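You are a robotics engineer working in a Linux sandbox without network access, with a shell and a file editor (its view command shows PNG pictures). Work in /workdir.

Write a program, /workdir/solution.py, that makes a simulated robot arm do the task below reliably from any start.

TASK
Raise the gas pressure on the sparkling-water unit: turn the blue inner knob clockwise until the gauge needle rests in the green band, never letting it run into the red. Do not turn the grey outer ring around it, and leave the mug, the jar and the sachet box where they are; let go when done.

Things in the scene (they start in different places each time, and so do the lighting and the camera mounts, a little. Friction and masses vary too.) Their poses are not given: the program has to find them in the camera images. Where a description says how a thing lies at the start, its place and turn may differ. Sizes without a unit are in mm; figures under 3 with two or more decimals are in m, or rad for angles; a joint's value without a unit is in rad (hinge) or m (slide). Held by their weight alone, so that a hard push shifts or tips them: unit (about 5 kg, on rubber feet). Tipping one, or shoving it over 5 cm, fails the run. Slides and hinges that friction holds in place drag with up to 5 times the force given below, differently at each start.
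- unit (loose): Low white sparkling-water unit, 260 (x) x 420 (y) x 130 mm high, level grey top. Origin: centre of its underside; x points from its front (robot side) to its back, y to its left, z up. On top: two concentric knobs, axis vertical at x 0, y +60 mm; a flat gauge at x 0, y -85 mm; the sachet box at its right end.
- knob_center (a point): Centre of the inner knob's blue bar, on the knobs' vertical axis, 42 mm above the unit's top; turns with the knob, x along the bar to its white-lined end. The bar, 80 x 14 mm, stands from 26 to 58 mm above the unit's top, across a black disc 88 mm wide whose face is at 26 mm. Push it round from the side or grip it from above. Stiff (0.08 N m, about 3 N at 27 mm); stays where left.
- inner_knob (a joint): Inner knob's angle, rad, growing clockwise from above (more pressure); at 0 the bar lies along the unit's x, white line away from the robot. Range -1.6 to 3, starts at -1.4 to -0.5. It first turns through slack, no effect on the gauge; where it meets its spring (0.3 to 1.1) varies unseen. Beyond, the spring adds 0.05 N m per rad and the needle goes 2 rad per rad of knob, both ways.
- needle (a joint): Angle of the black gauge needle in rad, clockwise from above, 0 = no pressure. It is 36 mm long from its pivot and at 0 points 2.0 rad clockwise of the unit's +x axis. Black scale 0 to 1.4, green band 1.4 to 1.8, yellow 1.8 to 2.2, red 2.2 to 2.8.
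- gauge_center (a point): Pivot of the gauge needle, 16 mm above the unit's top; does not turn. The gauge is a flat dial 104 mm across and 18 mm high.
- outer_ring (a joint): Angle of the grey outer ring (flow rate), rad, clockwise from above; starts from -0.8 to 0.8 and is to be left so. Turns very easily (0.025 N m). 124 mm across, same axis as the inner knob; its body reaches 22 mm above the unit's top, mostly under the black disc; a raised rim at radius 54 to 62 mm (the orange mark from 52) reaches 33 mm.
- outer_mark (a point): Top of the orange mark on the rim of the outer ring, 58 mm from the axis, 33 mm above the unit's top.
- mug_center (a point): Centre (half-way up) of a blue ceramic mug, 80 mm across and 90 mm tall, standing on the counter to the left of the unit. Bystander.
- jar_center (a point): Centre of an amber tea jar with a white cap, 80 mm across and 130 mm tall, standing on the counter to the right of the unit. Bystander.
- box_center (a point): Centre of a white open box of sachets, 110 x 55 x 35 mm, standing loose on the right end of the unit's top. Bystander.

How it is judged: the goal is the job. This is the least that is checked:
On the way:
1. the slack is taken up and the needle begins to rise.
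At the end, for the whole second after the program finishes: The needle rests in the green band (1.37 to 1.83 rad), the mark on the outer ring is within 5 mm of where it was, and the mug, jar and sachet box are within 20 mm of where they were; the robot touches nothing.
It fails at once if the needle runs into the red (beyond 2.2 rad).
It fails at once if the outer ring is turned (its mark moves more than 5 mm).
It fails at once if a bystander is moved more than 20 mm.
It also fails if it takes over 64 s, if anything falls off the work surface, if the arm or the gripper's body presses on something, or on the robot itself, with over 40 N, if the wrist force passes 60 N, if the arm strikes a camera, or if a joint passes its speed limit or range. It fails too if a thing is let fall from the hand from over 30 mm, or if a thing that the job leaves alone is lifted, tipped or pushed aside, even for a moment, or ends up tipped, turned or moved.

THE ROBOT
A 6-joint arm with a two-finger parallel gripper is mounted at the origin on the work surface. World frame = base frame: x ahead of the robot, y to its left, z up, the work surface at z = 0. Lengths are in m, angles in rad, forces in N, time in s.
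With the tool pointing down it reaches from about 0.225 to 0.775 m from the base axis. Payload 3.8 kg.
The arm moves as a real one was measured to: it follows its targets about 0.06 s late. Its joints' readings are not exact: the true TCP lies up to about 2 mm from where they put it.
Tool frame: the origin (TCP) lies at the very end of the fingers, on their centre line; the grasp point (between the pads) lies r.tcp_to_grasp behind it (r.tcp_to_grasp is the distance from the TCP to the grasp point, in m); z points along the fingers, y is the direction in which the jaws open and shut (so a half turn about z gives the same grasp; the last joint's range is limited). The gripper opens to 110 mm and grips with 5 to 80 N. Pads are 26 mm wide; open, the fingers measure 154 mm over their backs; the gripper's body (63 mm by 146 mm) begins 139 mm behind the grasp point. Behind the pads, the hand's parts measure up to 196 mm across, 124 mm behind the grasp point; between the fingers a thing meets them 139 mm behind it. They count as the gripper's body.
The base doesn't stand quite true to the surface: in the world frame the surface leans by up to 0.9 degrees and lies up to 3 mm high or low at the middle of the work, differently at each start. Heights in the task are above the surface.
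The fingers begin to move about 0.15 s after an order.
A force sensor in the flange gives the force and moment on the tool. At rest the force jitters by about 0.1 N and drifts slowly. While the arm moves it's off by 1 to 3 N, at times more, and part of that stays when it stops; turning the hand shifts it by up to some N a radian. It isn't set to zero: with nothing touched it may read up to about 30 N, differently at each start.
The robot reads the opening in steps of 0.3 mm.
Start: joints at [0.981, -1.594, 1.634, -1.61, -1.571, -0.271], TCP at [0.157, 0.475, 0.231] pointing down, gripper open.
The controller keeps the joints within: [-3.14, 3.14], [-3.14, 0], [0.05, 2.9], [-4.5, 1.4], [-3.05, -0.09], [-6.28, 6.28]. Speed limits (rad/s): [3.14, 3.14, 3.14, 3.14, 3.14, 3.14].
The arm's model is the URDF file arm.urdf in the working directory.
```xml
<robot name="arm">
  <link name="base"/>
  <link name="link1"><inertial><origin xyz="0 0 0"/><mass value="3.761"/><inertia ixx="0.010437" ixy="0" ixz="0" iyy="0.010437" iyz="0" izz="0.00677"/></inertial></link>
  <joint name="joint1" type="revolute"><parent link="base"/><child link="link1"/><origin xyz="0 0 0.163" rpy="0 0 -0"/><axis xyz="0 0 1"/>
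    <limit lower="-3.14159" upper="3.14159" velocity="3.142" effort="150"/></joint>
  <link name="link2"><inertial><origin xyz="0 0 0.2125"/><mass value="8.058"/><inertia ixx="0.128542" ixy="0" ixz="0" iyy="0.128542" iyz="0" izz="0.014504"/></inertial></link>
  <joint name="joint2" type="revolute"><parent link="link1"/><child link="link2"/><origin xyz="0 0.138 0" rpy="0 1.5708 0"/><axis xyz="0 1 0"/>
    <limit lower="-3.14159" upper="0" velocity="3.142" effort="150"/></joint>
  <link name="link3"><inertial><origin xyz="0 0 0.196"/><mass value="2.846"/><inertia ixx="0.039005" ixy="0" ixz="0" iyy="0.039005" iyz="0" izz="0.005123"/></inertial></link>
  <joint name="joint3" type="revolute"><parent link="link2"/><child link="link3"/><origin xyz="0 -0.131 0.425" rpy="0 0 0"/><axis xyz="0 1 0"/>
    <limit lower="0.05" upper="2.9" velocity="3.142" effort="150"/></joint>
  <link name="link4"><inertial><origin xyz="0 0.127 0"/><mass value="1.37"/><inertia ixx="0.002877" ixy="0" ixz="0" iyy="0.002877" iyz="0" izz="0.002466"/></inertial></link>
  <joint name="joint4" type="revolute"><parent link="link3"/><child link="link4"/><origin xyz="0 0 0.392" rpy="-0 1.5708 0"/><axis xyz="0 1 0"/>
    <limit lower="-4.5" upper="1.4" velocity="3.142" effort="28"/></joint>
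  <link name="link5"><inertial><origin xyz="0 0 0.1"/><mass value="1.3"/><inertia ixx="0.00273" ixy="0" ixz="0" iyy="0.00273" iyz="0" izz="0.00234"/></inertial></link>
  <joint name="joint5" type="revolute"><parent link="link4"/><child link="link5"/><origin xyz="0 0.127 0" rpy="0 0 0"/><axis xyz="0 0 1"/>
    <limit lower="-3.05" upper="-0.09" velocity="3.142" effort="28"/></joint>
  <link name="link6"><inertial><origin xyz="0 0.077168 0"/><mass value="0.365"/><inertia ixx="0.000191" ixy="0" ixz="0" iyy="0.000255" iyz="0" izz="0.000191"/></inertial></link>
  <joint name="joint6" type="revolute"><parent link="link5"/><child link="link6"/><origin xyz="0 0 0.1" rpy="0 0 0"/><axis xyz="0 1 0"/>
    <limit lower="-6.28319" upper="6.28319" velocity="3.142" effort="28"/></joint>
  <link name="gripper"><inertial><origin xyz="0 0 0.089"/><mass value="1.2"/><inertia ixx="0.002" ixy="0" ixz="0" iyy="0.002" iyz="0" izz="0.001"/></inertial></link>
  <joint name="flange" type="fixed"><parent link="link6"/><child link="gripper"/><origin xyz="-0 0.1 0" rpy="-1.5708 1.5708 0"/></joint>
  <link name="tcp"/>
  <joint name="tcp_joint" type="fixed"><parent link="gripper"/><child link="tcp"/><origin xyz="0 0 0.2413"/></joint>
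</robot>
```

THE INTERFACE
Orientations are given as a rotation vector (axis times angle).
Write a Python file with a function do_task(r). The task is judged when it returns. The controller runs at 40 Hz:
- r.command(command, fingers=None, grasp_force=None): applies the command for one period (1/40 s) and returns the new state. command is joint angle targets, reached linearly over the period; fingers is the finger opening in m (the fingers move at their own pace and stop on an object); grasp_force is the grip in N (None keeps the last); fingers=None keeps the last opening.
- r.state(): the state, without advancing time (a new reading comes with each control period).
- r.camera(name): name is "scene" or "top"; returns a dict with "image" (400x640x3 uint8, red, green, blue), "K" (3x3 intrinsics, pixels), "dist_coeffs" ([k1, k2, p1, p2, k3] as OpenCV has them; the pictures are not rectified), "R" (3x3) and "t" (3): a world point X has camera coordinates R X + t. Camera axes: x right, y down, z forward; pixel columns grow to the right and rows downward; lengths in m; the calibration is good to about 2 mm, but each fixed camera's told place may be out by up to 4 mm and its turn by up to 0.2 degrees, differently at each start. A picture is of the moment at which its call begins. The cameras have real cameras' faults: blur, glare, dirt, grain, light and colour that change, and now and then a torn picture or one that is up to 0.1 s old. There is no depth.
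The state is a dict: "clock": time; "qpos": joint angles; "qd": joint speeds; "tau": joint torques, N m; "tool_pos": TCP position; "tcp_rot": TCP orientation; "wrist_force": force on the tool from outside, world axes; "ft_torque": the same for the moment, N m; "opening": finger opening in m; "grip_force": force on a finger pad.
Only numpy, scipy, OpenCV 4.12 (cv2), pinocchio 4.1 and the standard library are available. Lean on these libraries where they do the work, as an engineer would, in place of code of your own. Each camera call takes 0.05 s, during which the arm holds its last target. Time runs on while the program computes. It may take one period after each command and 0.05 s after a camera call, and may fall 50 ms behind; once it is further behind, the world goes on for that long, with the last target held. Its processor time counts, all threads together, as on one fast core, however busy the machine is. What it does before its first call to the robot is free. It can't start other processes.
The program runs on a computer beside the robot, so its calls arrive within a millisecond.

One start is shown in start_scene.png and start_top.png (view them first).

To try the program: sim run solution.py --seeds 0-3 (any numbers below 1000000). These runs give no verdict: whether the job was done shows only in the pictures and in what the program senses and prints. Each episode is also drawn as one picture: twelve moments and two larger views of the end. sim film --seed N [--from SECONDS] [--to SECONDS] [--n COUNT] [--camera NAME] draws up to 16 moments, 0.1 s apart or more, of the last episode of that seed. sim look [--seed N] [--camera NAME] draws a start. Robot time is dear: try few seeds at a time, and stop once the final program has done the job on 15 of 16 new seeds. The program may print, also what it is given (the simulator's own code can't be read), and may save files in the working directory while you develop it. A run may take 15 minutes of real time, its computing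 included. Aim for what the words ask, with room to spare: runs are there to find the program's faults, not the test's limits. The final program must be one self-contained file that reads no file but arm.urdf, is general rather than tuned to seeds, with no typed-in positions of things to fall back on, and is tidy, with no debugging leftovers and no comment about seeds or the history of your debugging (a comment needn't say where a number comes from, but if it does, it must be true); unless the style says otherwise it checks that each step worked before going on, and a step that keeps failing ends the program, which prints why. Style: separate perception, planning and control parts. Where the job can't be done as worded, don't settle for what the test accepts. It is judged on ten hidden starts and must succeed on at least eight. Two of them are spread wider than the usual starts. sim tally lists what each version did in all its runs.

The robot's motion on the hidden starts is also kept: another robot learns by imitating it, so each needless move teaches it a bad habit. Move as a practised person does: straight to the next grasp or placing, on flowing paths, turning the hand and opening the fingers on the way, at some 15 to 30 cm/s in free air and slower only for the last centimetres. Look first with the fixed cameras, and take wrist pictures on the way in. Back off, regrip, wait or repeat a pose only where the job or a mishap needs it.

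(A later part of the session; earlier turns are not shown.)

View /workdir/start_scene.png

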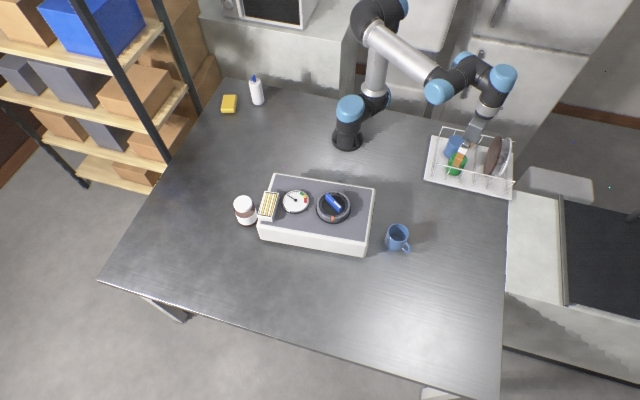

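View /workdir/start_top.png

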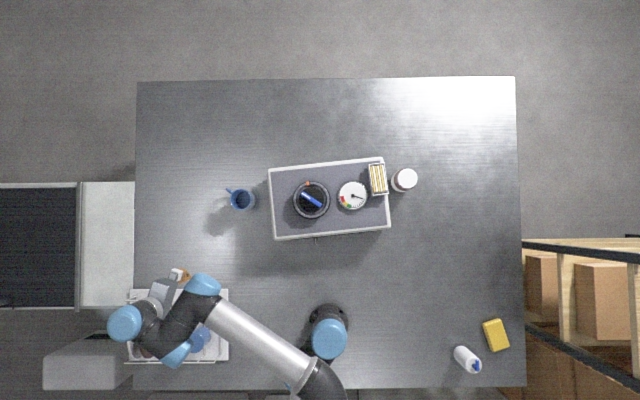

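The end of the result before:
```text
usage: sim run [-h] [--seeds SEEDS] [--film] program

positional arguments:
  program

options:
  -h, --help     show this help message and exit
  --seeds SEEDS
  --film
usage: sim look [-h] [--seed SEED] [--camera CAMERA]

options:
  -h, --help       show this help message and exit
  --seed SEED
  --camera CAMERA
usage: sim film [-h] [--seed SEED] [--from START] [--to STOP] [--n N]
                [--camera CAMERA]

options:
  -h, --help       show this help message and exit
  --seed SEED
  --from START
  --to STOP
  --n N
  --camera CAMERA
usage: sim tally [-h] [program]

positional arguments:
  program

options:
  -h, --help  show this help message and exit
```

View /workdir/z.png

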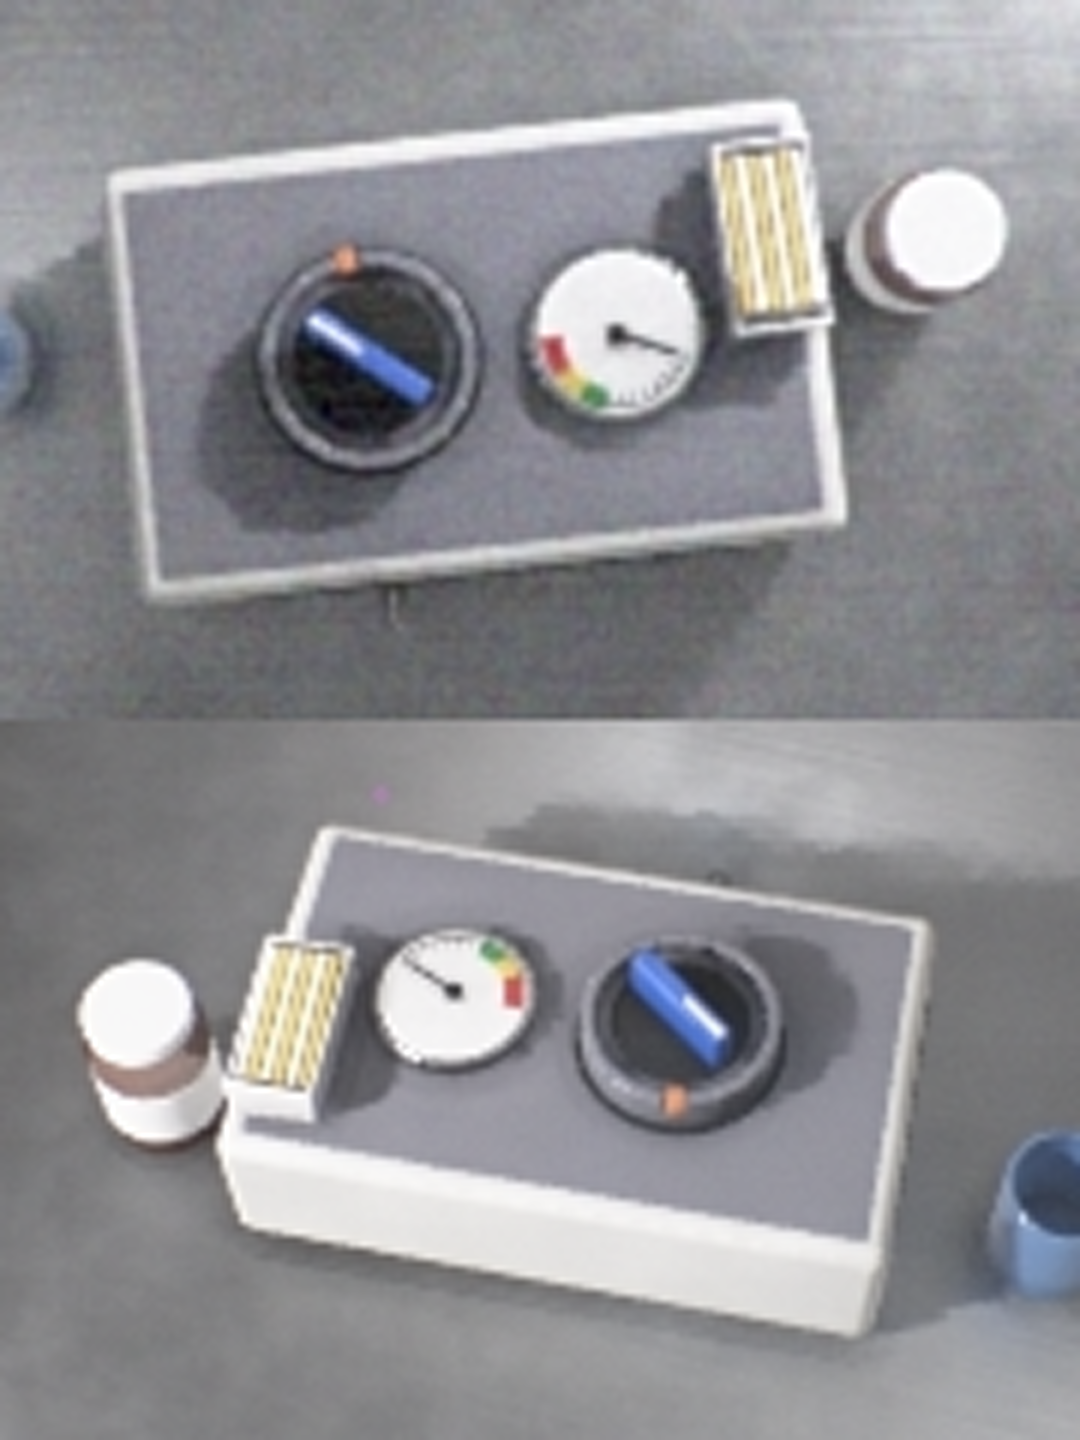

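```bash
cd /workdir; mkdir -p data; cat > cap.py <<'E'
import pickle, os, numpy as np
def do_task(r):
    d={'state':r.state(),'g':r.tcp_to_grasp,'top':[],'scene':[]}
    for i in range(3):
        for n in('top','scene'): d[n].append(r.camera(n))
    k=int(abs(d['top'][0]['t'][0])*1e6)
    pickle.dump(d,open(f'data/start_{k}.pkl','wb'))
    np.set_printoptions(precision=3,suppress=True)
    print(k,r.tcp_to_grasp)
    for n in('top','scene'):
        c=d[n][0];print(n,-c['R'].T@c['t'],c['K'][0],c['dist_coeffs'])
E
time sim run cap.py --seeds 0-11; ls data pics
```

```text
seed 0: ran (1.6 s)
  peaks (forces smoothed over 0.04 s; joint_speed as a share of its limit): {'wrist_N': 0.03, 'joint_speed': 0.0}
  printed:
    5016 0.0189
    top [ 0.371 -0.007  1.471] [391.42   0.   319.06] [-0.055  0.061  0.     0.001 -0.021]
    scene [1.123 0.204 1.319] [363.125   0.    321.375] [-0.052  0.054  0.     0.001 -0.018]
seed 1: ran (1.6 s)
  peaks (forces smoothed over 0.04 s; joint_speed as a share of its limit): {'wrist_N': 0.03, 'joint_speed': 0.0}
  printed:
    25272 0.0189
    top [0.374 0.016 1.493] [391.42   0.   319.06] [-0.055  0.061  0.     0.001 -0.021]
    scene [1.14  0.194 1.27 ] [363.125   0.    321.375] [-0.052  0.054  0.     0.001 -0.018]
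seed 2: ran (1.6 s)
  peaks (forces smoothed over 0.04 s; joint_speed as a share of its limit): {'wrist_N': 0.02, 'joint_speed': 0.0}
  printed:
    6397 0.0189
    top [0.362 0.017 1.494] [391.42   0.   319.06] [-0.055  0.061  0.     0.001 -0.021]
    scene [1.139 0.206 1.306] [363.125   0.    321.375] [-0.052  0.054  0.     0.001 -0.018]
seed 3: ran (1.6 s)
  peaks (forces smoothed over 0.04 s; joint_speed as a share of its limit): {'wrist_N': 0.02, 'joint_speed': 0.0}
  printed:
    18447 0.0189
    top [0.357 0.01  1.492] [391.42   0.   319.06] [-0.055  0.061  0.     0.001 -0.021]
    scene [1.122 0.198 1.312] [363.125   0.    321.375] [-0.052  0.054  0.     0.001 -0.018]
seed 4: ran (1.6 s)
  peaks (forces smoothed over 0.04 s; joint_speed as a share of its limit): {'wrist_N': 0.02, 'joint_speed': 0.0}
  printed:
    15405 0.0189
    top [0.37  0.006 1.5  ] [391.42   0.   319.06] [-0.055  0.061  0.     0.001 -0.021]
    scene [1.15  0.233 1.298] [363.125   0.    321.375] [-0.052  0.054  0.     0.001 -0.018]
seed 5: ran (1.6 s)
  peaks (forces smoothed over 0.04 s; joint_speed as a share of its limit): {'wrist_N': 0.03, 'joint_speed': 0.0}
  printed:
    11558 0.0189
    top [0.365 0.008 1.482] [391.42   0.   319.06] [-0.055  0.061  0.     0.001 -0.021]
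    scene [1.128 0.184 1.303] [363.125   0.    321.375] [-0.052  0.054  0.     0.001 -0.018]
seed 6: ran (1.6 s)
  peaks (forces smoothed over 0.04 s; joint_speed as a share of its limit): {'wrist_N': 0.02, 'joint_speed': 0.0}
  printed:
    6604 0.0189
    top [ 0.409 -0.003  1.487] [391.42   0.   319.06] [-0.055  0.061  0.     0.001 -0.021]
    scene [1.138 0.204 1.304] [363.125   0.    321.375] [-0.052  0.054  0.     0.001 -0.018]
seed 7: ran (1.6 s)
  peaks (forces smoothed over 0.04 s; joint_speed as a share of its limit): {'wrist_N': 0.02, 'joint_speed': 0.0}
  printed:
    12874 0.0189
    top [ 0.343 -0.011  1.475] [391.42   0.   319.06] [-0.055  0.061  0.     0.001 -0.021]
    scene [1.108 0.18  1.285] [363.125   0.    321.375] [-0.052  0.054  0.     0.001 -0.018]
seed 8: ran (1.6 s)
  peaks (forces smoothed over 0.04 s; joint_speed as a share of its limit): {'wrist_N': 0.02, 'joint_speed': 0.0}
  printed:
    17397 0.0189
    top [0.395 0.027 1.486] [391.42   0.   319.06] [-0.055  0.061  0.     0.001 -0.021]
    scene [1.161 0.214 1.273] [363.125   0.    321.375] [-0.052  0.054  0.     0.001 -0.018]
seed 9: ran (1.6 s)
  peaks (forces smoothed over 0.04 s; joint_speed as a share of its limit): {'wrist_N': 0.04, 'joint_speed': 0.0}
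  printed:
    21408 0.0189
    top [0.379 0.022 1.496] [391.42   0.   319.06] [-0.055  0.061  0.     0.001 -0.021]
    scene [1.144 0.228 1.28 ] [363.125   0.    321.375] [-0.052  0.054  0.     0.001 -0.018]
seed 10: ran (1.6 s)
  peaks (forces smoothed over 0.04 s; joint_speed as a share of its limit): {'wrist_N': 0.03, 'joint_speed': 0.0}
  printed:
    13684 0.0189
    top [ 0.407 -0.001  1.504] [391.42   0.   319.06] [-0.055  0.061  0.     0.001 -0.021]
    scene [1.139 0.21  1.295] [363.125   0.    321.375] [-0.052  0.054  0.     0.001 -0.018]
seed 11: ran (1.6 s)
  peaks (forces smoothed over 0.04 s; joint_speed as a share of its limit): {'wrist_N': 0.02, 'joint_speed': 0.0}
  printed:
    27762 0.0189
    top [0.354 0.015 1.498] [391.42   0.   319.06] [-0.055  0.061  0.     0.001 -0.021]
    scene [1.11  0.237 1.301] [363.125   0.    321.375] [-0.052  0.054  0.     0.001 -0.018]
12 run
data:
start_11558.pkl
start_12874.pkl
start_13684.pkl
start_15405.pkl
start_17397.pkl
start_18447.pkl
start_21408.pkl
start_25272.pkl
start_27762.pkl
start_5016.pkl
start_6397.pkl
start_6604.pkl

pics:

real	0m10.428s
user	0m0.023s
sys	0m0.000s
```

```bash
cd /workdir; cat > v.py <<'E'
import pickle,glob,cv2,numpy as np
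D=[pickle.load(open(f,'rb')) for f in sorted(glob.glob('data/start*'))]
for n in('top','scene'):
    im=[cv2.cvtColor(d[n][0]['image'],cv2.COLOR_RGB2BGR)[(60 if n=='top' else 30):(400 if n=='top' else 370),90:570] for d in D]
    cv2.imwrite(n+'.png',np.vstack([np.hstack(im[i:i+4]) for i in (0,4,8)]))
print(D[0]['state'])
E
python v.py
```

View /workdir/top.png

View /workdir/scene.png

```text
{'clock': 0.0, 'qpos': array([ 0.9807  , -1.594308,  1.6338  , -1.610316, -1.570788, -0.271308]), 'qd': array([ 0.00061268,  0.0038277 , -0.00272194, -0.00247905,  0.00050292,
       -0.00024504]), 'tau': array([ 1.45619195e-02, -2.39658700e+01, -2.45683475e+01, -2.79836176e+00,
       -5.06192732e-02,  1.39070203e-02]), 'tool_pos': array([0.15670325, 0.47481318, 0.23110846]), 'tcp_rot': array([-1.84068076e+00,  2.54585032e+00,  2.73623179e-05]), 'wrist_force': array([ 1.7015329 , -9.26364052, -1.85052266]), 'ft_torque': array([-0.60012492, -0.03580929, -0.38130603]), 'grip_force': 0.0, 'opening': 0.11040799999999999}
```

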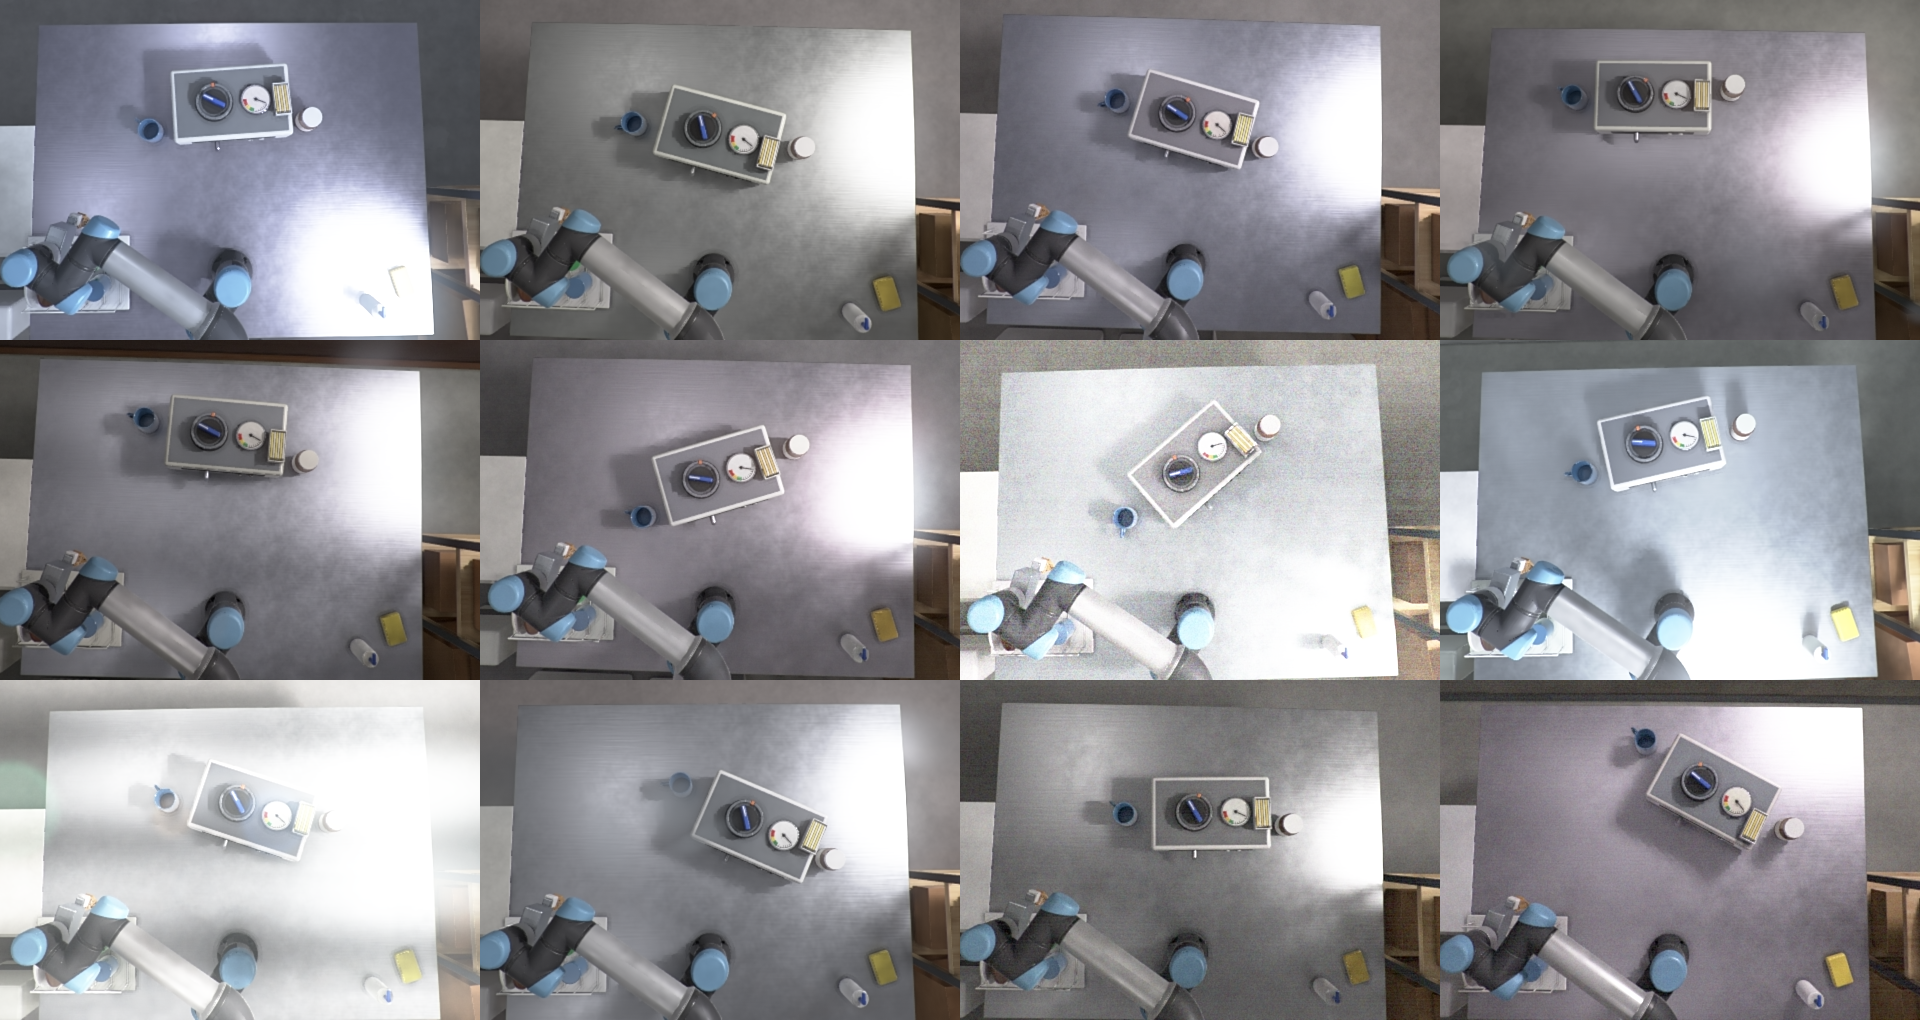

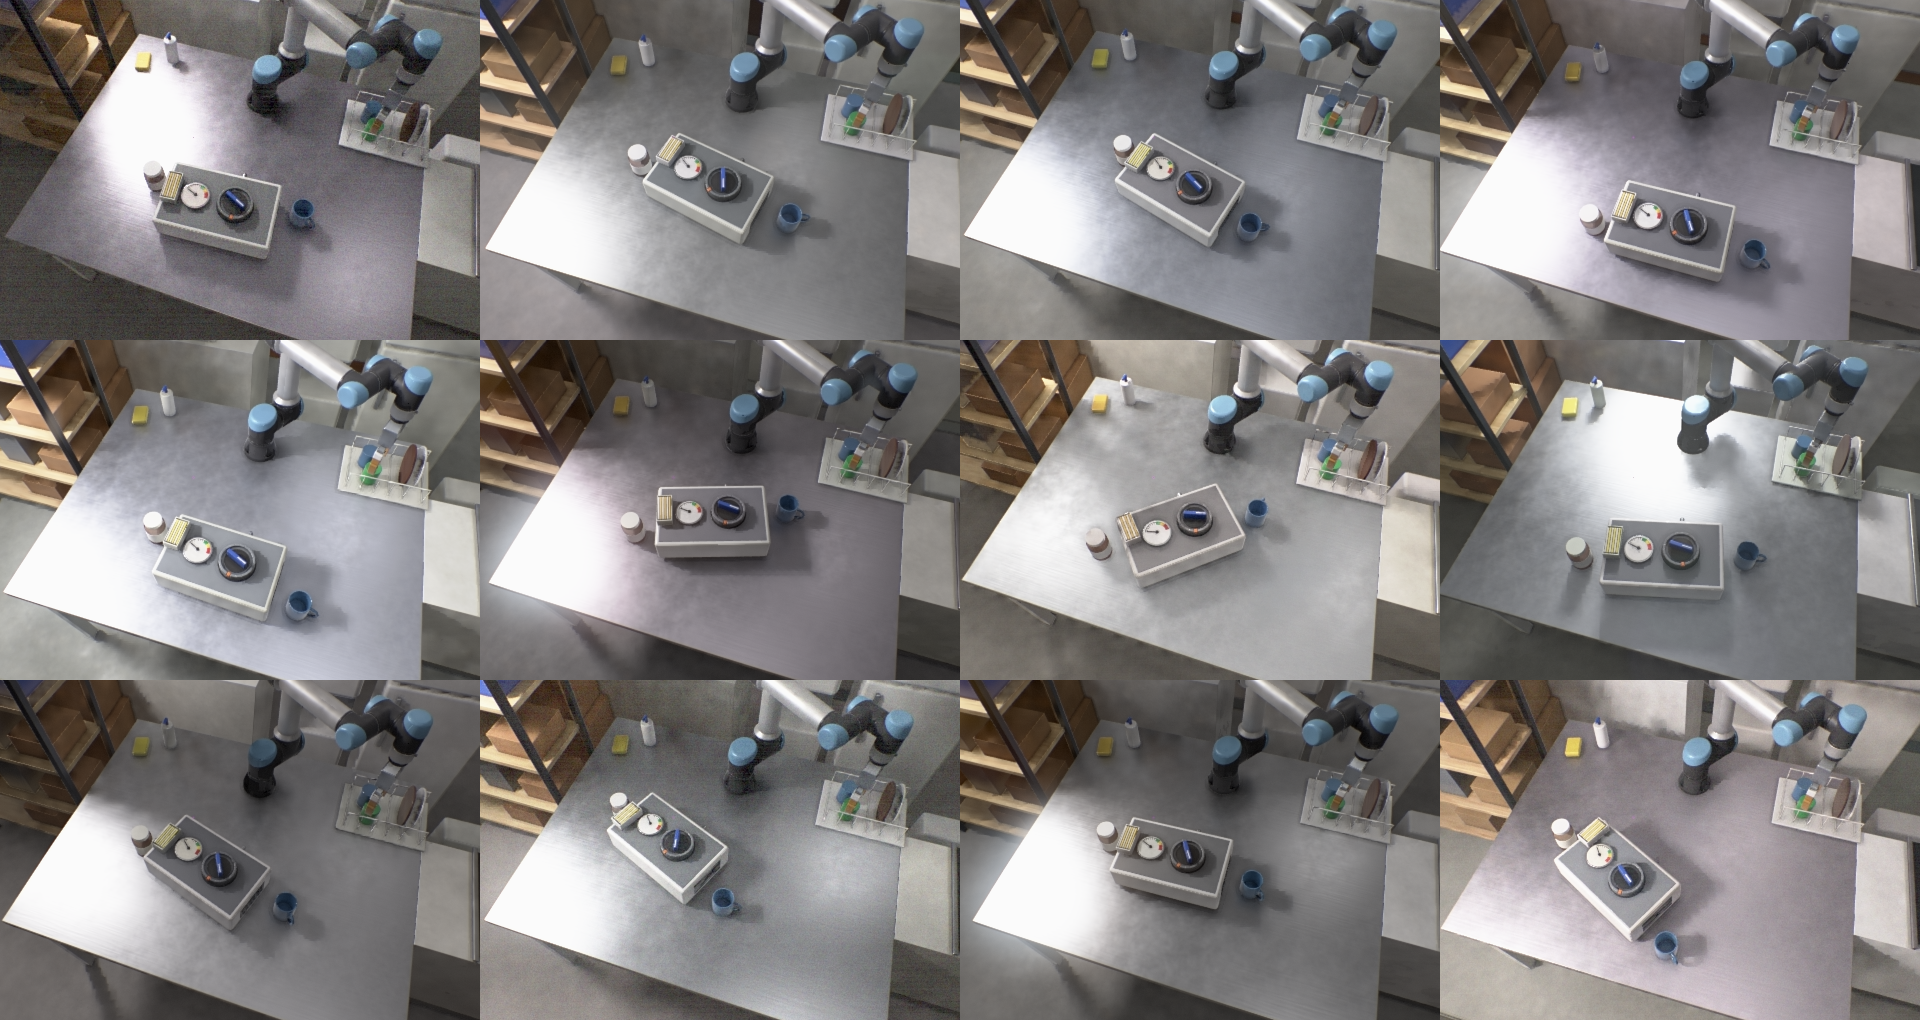

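```bash
cd /workdir; cat > p0.py <<'E'
import pickle,glob,cv2,numpy as np,time
D=[pickle.load(open(f,'rb')) for f in sorted(glob.glob('data/start*'))]
def project(c,P):
    X=P@c['R'].T+c['t']; x=X[...,0]/X[...,2]; y=X[...,1]/X[...,2]
    k1,k2,p1,p2,k3=c['dist_coeffs']; r2=x*x+y*y; g=1+r2*(k1+r2*(k2+r2*k3))
    u=x*g+2*p1*x*y+p2*(r2+2*x*x); v=y*g+p1*(r2+2*y*y)+2*p2*x*y
    K=c['K']; return (K[0,0]*u+K[0,2]).astype('f'),(K[1,1]*v+K[1,2]).astype('f')
def sample(c,img,X,Y,z):
    return cv2.remap(img,*project(c,np.stack([X,Y,np.full_like(X,z)],-1)),cv2.INTER_CUBIC)
def coarse(c,img):
    s=.005; xs=np.arange(.1,1,s); ys=np.arange(-.6,.6,s); X,Y=np.meshgrid(xs,ys,indexing='ij')
    g=sample(c,img,X,Y,.15).mean(2).astype('f')
    g=g-cv2.GaussianBlur(g,(0,0),10)
    a=np.arange(-32,33)*s; U,V=np.meshgrid(a,a,indexing='ij'); best=(-1,)
    for yaw in np.arange(-1.3,1.31,.1):
        x=np.cos(yaw)*U+np.sin(yaw)*V; y=-np.sin(yaw)*U+np.cos(yaw)*V
        T=1.*(np.hypot(x,y+.0725)<.049)-.6*(np.hypot(x,y-.0725)<.062)
        T=cv2.GaussianBlur(T,(0,0),1); T-=cv2.GaussianBlur(T,(0,0),10)
        m=cv2.matchTemplate(g,T.astype('f'),cv2.TM_CCOEFF_NORMED)
        i,j=np.unravel_index(m.argmax(),m.shape)
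        if m[i,j]>best[0]: best=(m[i,j],xs[i+32],ys[j+32],yaw)
    return best
if __name__=='__main__':
  rows=[]
  for d in D:
    row=[]
    for n in('top','scene'):
        c=d[n][0]; img=np.median([f['image'] for f in d[n]],0).astype('f')
        t=time.time();b=coarse(c,img);print(n,np.round(b,3),round(time.time()-t,2),end=' ')
        U,V=np.meshgrid(np.arange(.08,-.08,-.0007),np.arange(.15,-.15,-.0007),indexing='ij');co,si=np.cos(b[3]),np.sin(b[3])
        row.append(sample(c,img,b[1]+co*U-si*V,b[2]+si*U+co*V,.148))
    print();rows.append(np.hstack(row))
  cv2.imwrite('z.png',np.hstack([np.vstack(rows[:6]),np.vstack(rows[6:])])[...,::-1])
E
python p0.py
```

View /workdir/z.png

```text
top [ 0.457  0.685 -0.07  -1.3  ] 0.02 scene [ 0.489  0.62  -0.015  0.   ] 0.02 
top [ 0.462  0.495 -0.02  -0.1  ] 0.02 scene [ 0.494  0.51  -0.02  -0.3  ] 0.02 
top [ 0.408  0.535 -0.02  -0.2  ] 0.02 scene [ 0.44  0.55 -0.02 -0.3 ] 0.02 
top [0.491 0.645 0.075 0.1  ] 0.02 scene [ 0.488  0.66   0.075 -0.1  ] 0.02 
top [0.468 0.64  0.    0.   ] 0.02 scene [ 0.479  0.66   0.005 -0.1  ] 0.02 
top [ 0.442  0.48  -0.01   0.4  ] 0.02 scene [0.45 0.5  0.   0.2 ] 0.02 
top [ 0.53   0.565 -0.01   0.6  ] 0.02 scene [0.574 0.575 0.    0.4  ] 0.02 
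top [0.468 0.64  0.035 0.   ] 0.02 scene [ 0.509  0.66   0.03  -0.1  ] 0.02 
top [0.338 0.57  0.215 0.1  ] 0.02 scene [ 0.507  0.535 -0.07  -0.4  ] 0.02 
top [ 0.508  0.455 -0.18  -0.3  ] 0.02 scene [ 0.484  0.46  -0.185 -0.5  ] 0.02 
top [ 0.444  0.51  -0.08   0.1  ] 0.02 scene [ 0.461  0.525 -0.075 -0.1  ] 0.02 
top [ 0.482  0.585 -0.165 -0.3  ] 0.02 scene [ 0.442  0.605 -0.165 -0.5  ] 0.02 
[ WARN:0@0.900] global loadsave.cpp:1063 imwrite_ Unsupported depth image for selected encoder is fallbacked to CV_8U.
```

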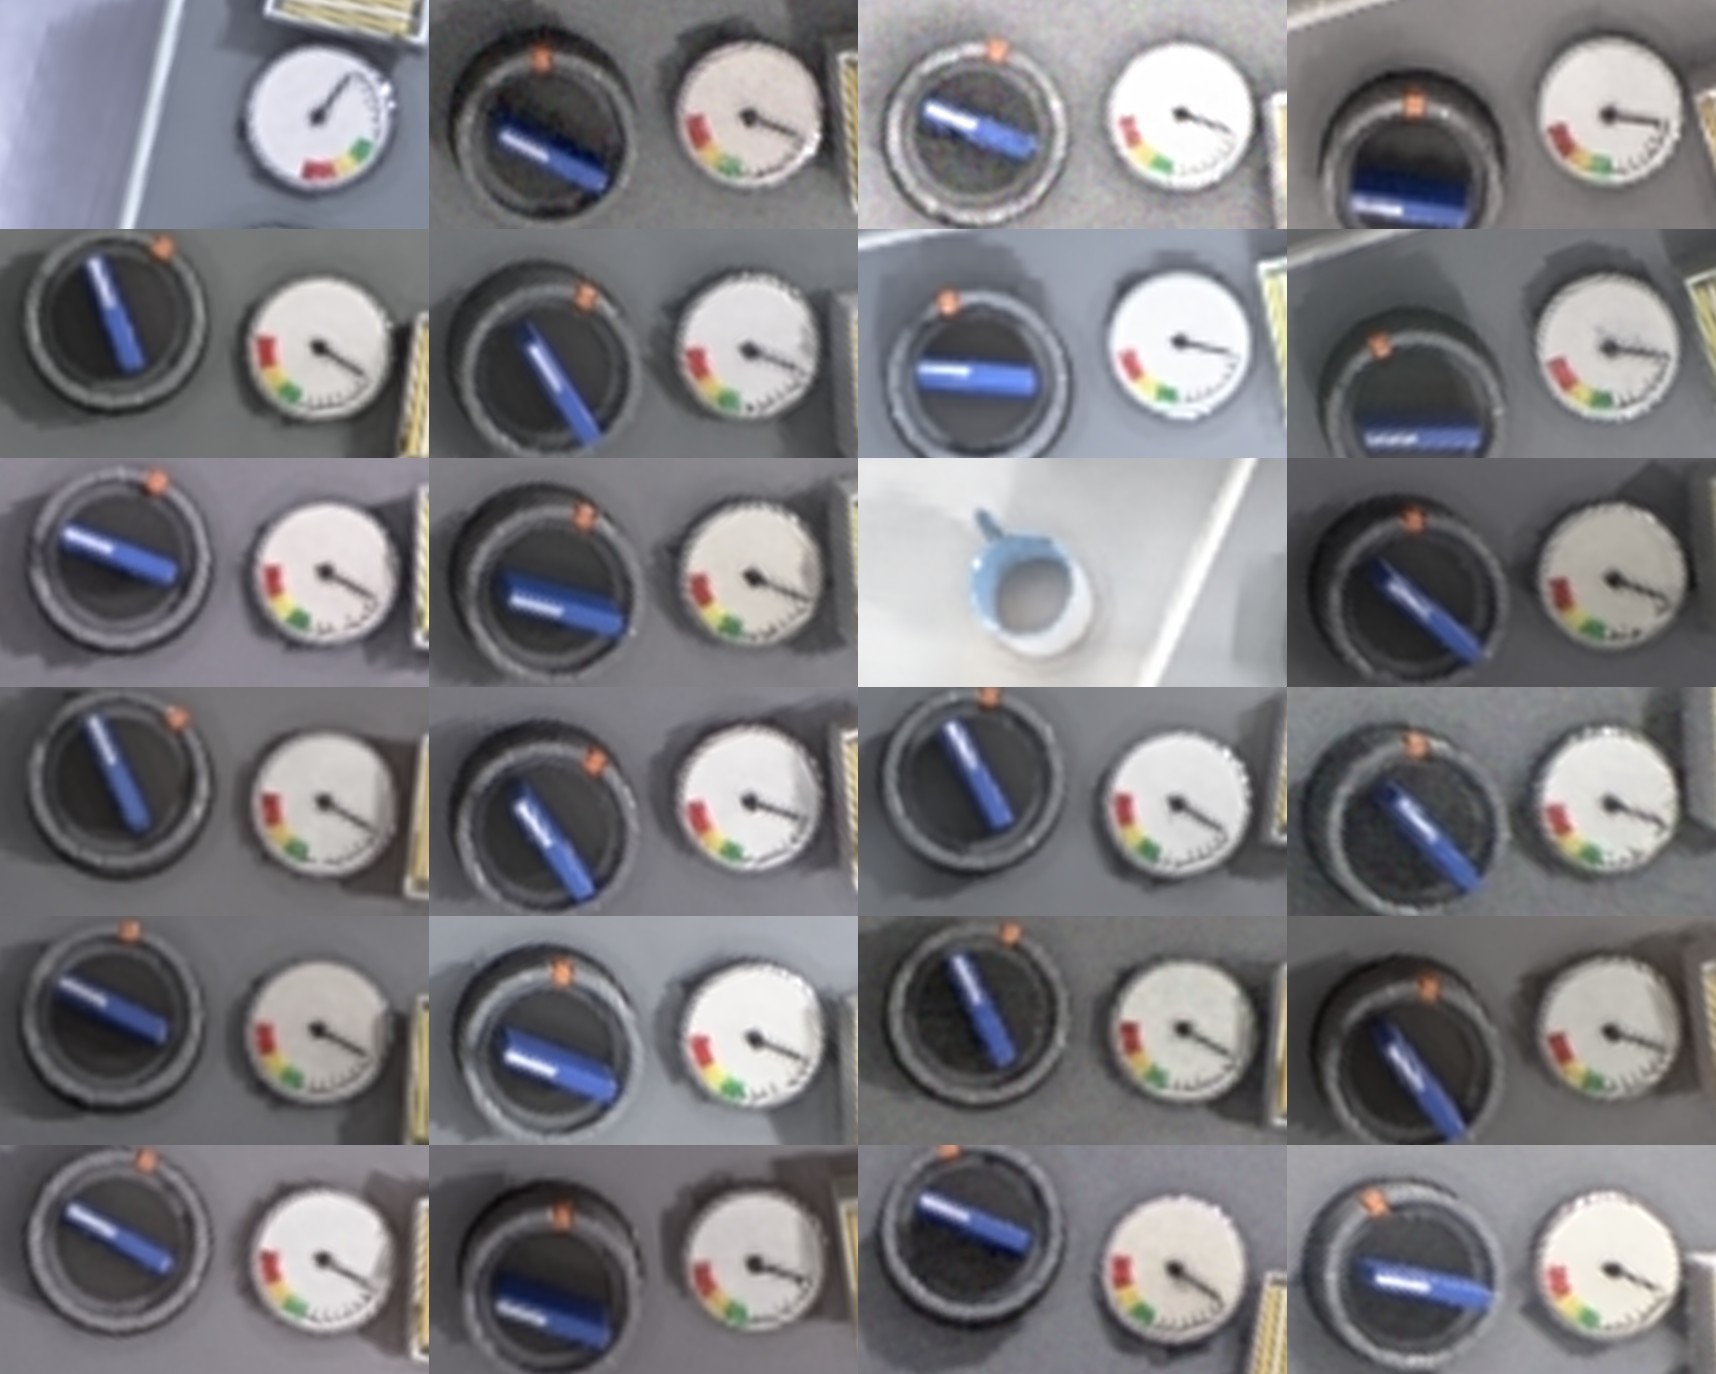

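```bash
cd /workdir; cat > solution.py <<'E'
"""Turn the inner knob of the sparkling-water unit until the needle is in the green.

Perception finds the knob and reads the gauge with the two fixed cameras, planning
makes the hand's paths and decides how far to turn, control moves the arm.
Units are m, rad, N and s. Knob and needle angles grow clockwise from above;
yaws grow anticlockwise.
"""
from dataclasses import dataclass

import cv2
import numpy as np
import pinocchio as pin
from scipy.optimize import least_squares
from scipy.special import expit

cv2.setNumThreads(1)

# The unit. Heights other than UNIT_TOP are above the unit's top.
UNIT_TOP = 0.130
KNOB_TO_GAUGE = 0.145
RING_RADIUS, RIM_INNER_RADIUS, RIM_HEIGHT = 0.062, 0.054, 0.033
DISC_RADIUS, DISC_HEIGHT = 0.044, 0.026
BAR_LENGTH, BAR_WIDTH, BAR_HEIGHT = 0.080, 0.014, 0.058
GAUGE_RADIUS, DIAL_HEIGHT = 0.052, 0.016
NEEDLE_LENGTH, NEEDLE_ZERO, NEEDLE_PER_KNOB = 0.036, 2.0, 2.0
BANDS = {"green": (1.4, 1.8), "yellow": (1.8, 2.2), "red": (2.2, 2.8)}
KNOB_START_RANGE = (-1.4, -0.5)
SLACK_RANGE = (0.3, 1.1)

CAMERAS = ("scene", "top")
DT = 1 / 40


class StepFailed(Exception):
    """A step of the job could not be done; the message says why."""


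def rotation2(angle):
    c, s = np.cos(angle), np.sin(angle)
    return np.array([[c, -s], [s, c]])


def wrap(angle, period=2 * np.pi):
    return (angle + period / 2) % period - period / 2


# ------------------------------------------------------------------ perception

class Camera:
    """The geometry of one fixed camera."""

    def __init__(self, frame):
        self.K, self.dist, self.R, self.t = (
            np.asarray(frame[key], float) for key in ("K", "dist_coeffs", "R", "t"))
        self.centre = -self.R.T @ self.t

    def pixels(self, xy, height):
        """Pixel positions of world points xy (..., 2) at a height above the unit's top."""
        points = np.insert(xy.reshape(-1, 2), 2, UNIT_TOP + height, axis=1)
        uv, _ = cv2.projectPoints(points, cv2.Rodrigues(self.R)[0], self.t, self.K, self.dist)
        return uv.reshape(xy.shape).astype(np.float32)

    def rays(self, uv):
        """For each pixel, where its ray meets the unit's top and its xy shift per height."""
        ideal = cv2.undistortPoints(uv.reshape(-1, 1, 2).astype(float), self.K, self.dist)
        direction = np.insert(ideal[:, 0], 2, 1.0, axis=1) @ self.R
        slope = direction[:, :2] / direction[:, 2:]
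        return self.centre[:2] + (UNIT_TOP - self.centre[2]) * slope, slope


@dataclass
class Panel:
    """Place of the knobs' axis, the unit's yaw and the inner knob's angle."""
    axis: np.ndarray
    yaw: float
    knob: float

    @property
    def gauge(self):
        return self.axis + rotation2(self.yaw) @ [0.0, -KNOB_TO_GAUGE]

    @property
    def bar_yaw(self):
        return self.yaw - self.knob


class PanelModel:
    """Draws the knobs and the gauge as soft-edged layers of flat colour."""
    FACE_RADIUS, HUB_RADIUS, BAND_RADII = 0.049, 0.006, (0.032, 0.044)
    EDGE = 0.0008
    COLOURS = {
        "top": (120, 120, 128), "ring": (50, 50, 50), "rim": (115, 115, 115),
        "well": (65, 65, 65), "disc": (45, 45, 45), "bar_side": (35, 50, 120),
        "bar": (70, 95, 190), "line": (200, 205, 235), "bezel": (90, 90, 90),
        "face": (220, 220, 220), "green": (70, 150, 80), "yellow": (220, 200, 80),
        "red": (185, 55, 60), "needle": (50, 50, 50)}

    @classmethod
    def coverage(cls, panel, foot, slope):
        """Share of each ray that each layer fills: rays by layers, in the order of COLOURS."""
        def frame(origin, yaw):
            base, lean = (foot - origin) @ rotation2(yaw), slope @ rotation2(yaw)
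            return lambda height: (base + height * lean).T

        def box(p, x0, x1, width):
            return np.maximum(np.maximum(x0 - p[0], p[0] - x1), np.abs(p[1]) - width / 2)

        def bar(height):
            return box(knob(height), -BAR_LENGTH / 2, BAR_LENGTH / 2, BAR_WIDTH)

        knob = frame(panel.axis, panel.bar_yaw)
        dial = frame(panel.gauge, panel.yaw - NEEDLE_ZERO)(DIAL_HEIGHT)
        radius, scale = np.hypot(*dial), -np.arctan2(dial[1], dial[0])
        rim = np.hypot(*knob(RIM_HEIGHT))
        outside = {
            "ring": np.min([np.hypot(*knob(h)) for h in np.linspace(0, RIM_HEIGHT, 4)], 0)
            - RING_RADIUS,
            "rim": rim - RING_RADIUS,
            "well": rim - RIM_INNER_RADIUS,
            "disc": np.hypot(*knob(DISC_HEIGHT)) - DISC_RADIUS,
            "bar_side": np.min([bar(h) for h in np.linspace(DISC_HEIGHT, BAR_HEIGHT, 6)], 0),
            "bar": bar(BAR_HEIGHT),
            "line": box(knob(BAR_HEIGHT), 0.004, 0.038, 0.005),
            "bezel": radius - GAUGE_RADIUS,
            "face": radius - cls.FACE_RADIUS,
            "needle": np.minimum(box(dial, 0, NEEDLE_LENGTH, 0.003), radius - cls.HUB_RADIUS)}
        across = np.maximum(cls.BAND_RADII[0] - radius, radius - cls.BAND_RADII[1])
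        for band, (low, high) in BANDS.items():
            outside[band] = np.maximum(across, radius * np.maximum(low - scale, scale - high))

        shares, free = [], np.ones(len(foot))
        for layer in list(cls.COLOURS)[:0:-1]:
            shares.append(free * expit(-outside[layer] / cls.EDGE))
            free = free - shares[-1]
        return np.array([free] + shares[::-1]).T


def opponent(rgb):
    """Brightness and two colour differences, weighted to favour colour."""
    mix = np.array([[0.33, 0.33, 0.33], [1.5, -1.5, 0.0], [-0.75, -0.75, 1.5]], np.float32)
    return rgb.astype(np.float32) @ mix.T


def grid(xs, ys):
    return np.stack(np.meshgrid(xs, ys, indexing="ij"), axis=-1)


def search_panel(camera, image):
    """A rough panel pose, by matching a drawing of it against the whole work area."""
    step, half, middle = 0.005, 0.6, np.array([0.5, 0.0])
    span = np.arange(-half, half + step / 2, step)
    where = camera.pixels(middle + grid(span[::8], span[::8]), DISC_HEIGHT)
    fine = (grid(np.arange(len(span)), np.arange(len(span))) / 8).astype(np.float32)
    where = cv2.remap(where, fine[..., 1], fine[..., 0], cv2.INTER_LINEAR)
    plan = opponent(cv2.remap(image, where, None, cv2.INTER_LINEAR))

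    patch = grid(np.arange(-0.08, 0.081, step), np.arange(-0.205, 0.081, step))
    points = patch.reshape(-1, 2)
    upright = Panel(np.zeros(2), 0.0, np.mean(KNOB_START_RANGE))
    drawing = PanelModel.coverage(upright, points, 0 * points) @ list(PanelModel.COLOURS.values())
    template = cv2.GaussianBlur(opponent(drawing.reshape(*patch.shape[:2], 3)), (0, 0), 0.8)

    best_score, best = -np.inf, None
    for yaw in np.arange(-1.5, 1.51, 0.1):
        cells = ((grid(span, span) @ rotation2(yaw).T + half) / step).astype(np.float32)
        turned = cv2.remap(plan, cells[..., 1], cells[..., 0], cv2.INTER_LINEAR,
                           borderMode=cv2.BORDER_REPLICATE)
        _, score, _, (col, row) = cv2.minMaxLoc(
            cv2.matchTemplate(turned, template, cv2.TM_CCOEFF_NORMED))
        if score > best_score:
            axis = middle + rotation2(yaw) @ (span[[row, col]] - patch[0, 0])
            best_score, best = score, Panel(axis, yaw, upright.knob)
    return best


def fit_panel(camera, image, guess):
    """Fit the drawing to a picture, with the layers' colours free.

    Returns the panel and how well the fit agrees with the picture (1 is perfect).
    """
    u, v = camera.pixels((guess.axis + guess.gauge) / 2, 0.0).astype(int)
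    uv = grid(np.arange(u - 55, u + 56), np.arange(v - 55, v + 56)).reshape(-1, 2)
    uv = uv[np.all((uv >= 0) & (uv < image.shape[1::-1]), axis=1)]
    all_feet, all_slopes = camera.rays(uv)

    def unpack(x):
        return Panel(x[:2], x[2], x[3])

    def misfit(x):
        shares = PanelModel.coverage(unpack(x), foot, slope)
        colours = np.linalg.solve(shares.T @ shares + 1e-3 * np.eye(shares.shape[1]),
                                  shares.T @ seen)
        return (shares @ colours - seen).ravel()

    x = np.array([*guess.axis, guess.yaw, guess.knob])
    for first_pass in (True, False):
        panel, points = unpack(x), all_feet + DIAL_HEIGHT * all_slopes
        near = ((np.linalg.norm(points - panel.axis, axis=1) < RING_RADIUS + 0.012)
                | (np.linalg.norm(points - panel.gauge, axis=1) < GAUGE_RADIUS + 0.006))
        if near.sum() < 300:
            return panel, 0.0
        foot, slope = all_feet[near], all_slopes[near]
        seen = opponent(image[uv[near, 1], uv[near, 0]])
        if first_pass:
            x[3] = min(np.arange(-1.7, -0.1, 0.15),
                       key=lambda knob: np.sum(misfit([*x[:3], knob]) ** 2))
        x = least_squares(misfit, x, x_scale=[0.001, 0.001, 0.01, 0.03],
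                          ftol=1e-3, max_nfev=12).x

    panel = unpack(x)
    drawn = opponent(PanelModel.coverage(panel, foot, slope) @ list(PanelModel.COLOURS.values()))
    drawn, seen = drawn - drawn.mean(0), seen - seen.mean(0)
    return panel, float(np.sum(drawn * seen) / np.sqrt(np.sum(drawn ** 2) * np.sum(seen ** 2)))
E
cat > t1.py <<'E'
import pickle,glob,time,cv2,numpy as np
from solution import *
D=[pickle.load(open(f,'rb')) for f in sorted(glob.glob('data/start*'))]
rows=[]
for d in D:
    P=[];row=[]
    for n in CAMERAS:
        c=Camera(d[n][0]);img=d[n][0]['image']
        t=time.process_time();g=search_panel(c,img);t1=time.process_time();p,q=fit_panel(c,img,g);t2=time.process_time()
        print(n,np.round([*(p.axis-g.axis)*1e3,*p.axis,p.yaw,p.knob,q,t1-t,t2-t1],3).tolist(),end=' ');P.append(p)
        u,v=c.pixels((p.axis+p.gauge)/2,0.).astype(int);uv=grid(np.arange(u-48,u+48),np.arange(v-32,v+32))
        dr=(PanelModel.coverage(p,*c.rays(uv))@list(PanelModel.COLOURS.values())).reshape(96,64,3).transpose(1,0,2)
        row+=[img[v-32:v+32,u-48:u+48],dr.astype('uint8')]
    print('diff',np.round([*(P[0].axis-P[1].axis)*1e3,P[0].yaw-P[1].yaw,P[0].knob-P[1].knob],3).tolist());rows.append(np.hstack(row))
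cv2.imwrite('z.png',cv2.resize(np.vstack(rows[:5]),None,fx=4.5,fy=4.5,interpolation=cv2.INTER_CUBIC)[...,::-1])
E
OPENBLAS_NUM_THREADS=1 python t1.py
```

View /workdir/z.png

```text
scene [-0.53, -1.785, 0.595, 0.053, 0.152, -0.984, 0.767, 0.17, 0.041] top [-3.527, 0.891, 0.606, 0.056, 0.055, -1.038, 0.896, 0.159, 0.039] diff [-11.05, -2.514, 0.097, 0.054]
scene [1.402, -2.678, 0.517, 0.05, -0.232, -0.49, 0.892, 0.163, 0.031] top [4.715, -0.915, 0.52, 0.047, -0.241, -0.503, 0.895, 0.158, 0.036] diff [-2.32, 3.137, 0.009, 0.012]
scene [5.135, -2.807, 0.561, 0.047, -0.259, -1.271, 0.887, 0.16, 0.038] top [-2.465, -1.312, 0.558, 0.043, -0.27, -1.28, 0.881, 0.162, 0.038] diff [2.902, 4.347, 0.012, 0.009]
scene [-2.983, -4.946, 0.652, 0.145, 0.001, -0.528, 0.891, 0.159, 0.04] top [-7.899, -2.028, 0.652, 0.143, -0.003, -0.529, 0.884, 0.164, 0.048] diff [-0.333, 2.357, 0.004, 0.001]
scene [5.041, -2.672, 0.655, 0.072, -0.055, -1.167, 0.881, 0.159, 0.041] top [-3.265, 1.144, 0.649, 0.071, -0.061, -1.167, 0.87, 0.164, 0.036] diff [5.545, 1.085, 0.006, 0.001]
scene [9.018, 1.571, 0.468, 0.06, 0.311, -1.166, 0.873, 0.16, 0.048] top [-1.158, -0.471, 0.465, 0.057, 0.309, -1.135, 0.882, 0.162, 0.03] diff [2.64, 3.011, 0.002, -0.031]
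scene [1.027, -2.471, 0.501, 0.033, 0.795, -1.017, 0.759, 0.16, 0.029] top [1.637, 0.392, 0.516, 0.038, 0.695, -1.094, 0.876, 0.163, 0.033] diff [-15.012, -5.355, 0.1, 0.077]
scene [7.268, -0.48, 0.619, 0.097, 0.206, -1.275, 0.881, 0.162, 0.046] top [-0.217, -3.097, 0.611, 0.101, 0.202, -1.277, 0.909, 0.164, 0.033] diff [7.209, -4.4, 0.004, 0.002]
scene [-1.417, -4.832, 0.546, -0.004, -0.32, -0.795, 0.887, 0.162, 0.035] top [-1.012, -1.138, 0.54, -0.003, -0.304, -0.777, 0.81, 0.167, 0.034] diff [5.85, -0.395, -0.016, -0.019]
scene [-4.803, -6.323, 0.48, -0.119, -0.408, -0.598, 0.873, 0.163, 0.039] top [-11.637, 2.701, 0.491, -0.118, -0.416, -0.617, 0.891, 0.167, 0.046] diff [-10.685, -1.111, 0.008, 0.019]
scene [6.866, -3.188, 0.512, -0.008, 0.029, -0.515, 0.874, 0.162, 0.053] top [0.152, -3.163, 0.515, -0.013, 0.02, -0.528, 0.877, 0.165, 0.036] diff [-2.812, 5.499, 0.008, 0.012]
scene [0.72, -8.69, 0.63, -0.101, -0.481, -1.369, 0.88, 0.16, 0.047] top [-0.82, -0.47, 0.625, -0.104, -0.478, -1.351, 0.87, 0.163, 0.033] diff [4.645, 2.219, -0.003, -0.018]
```

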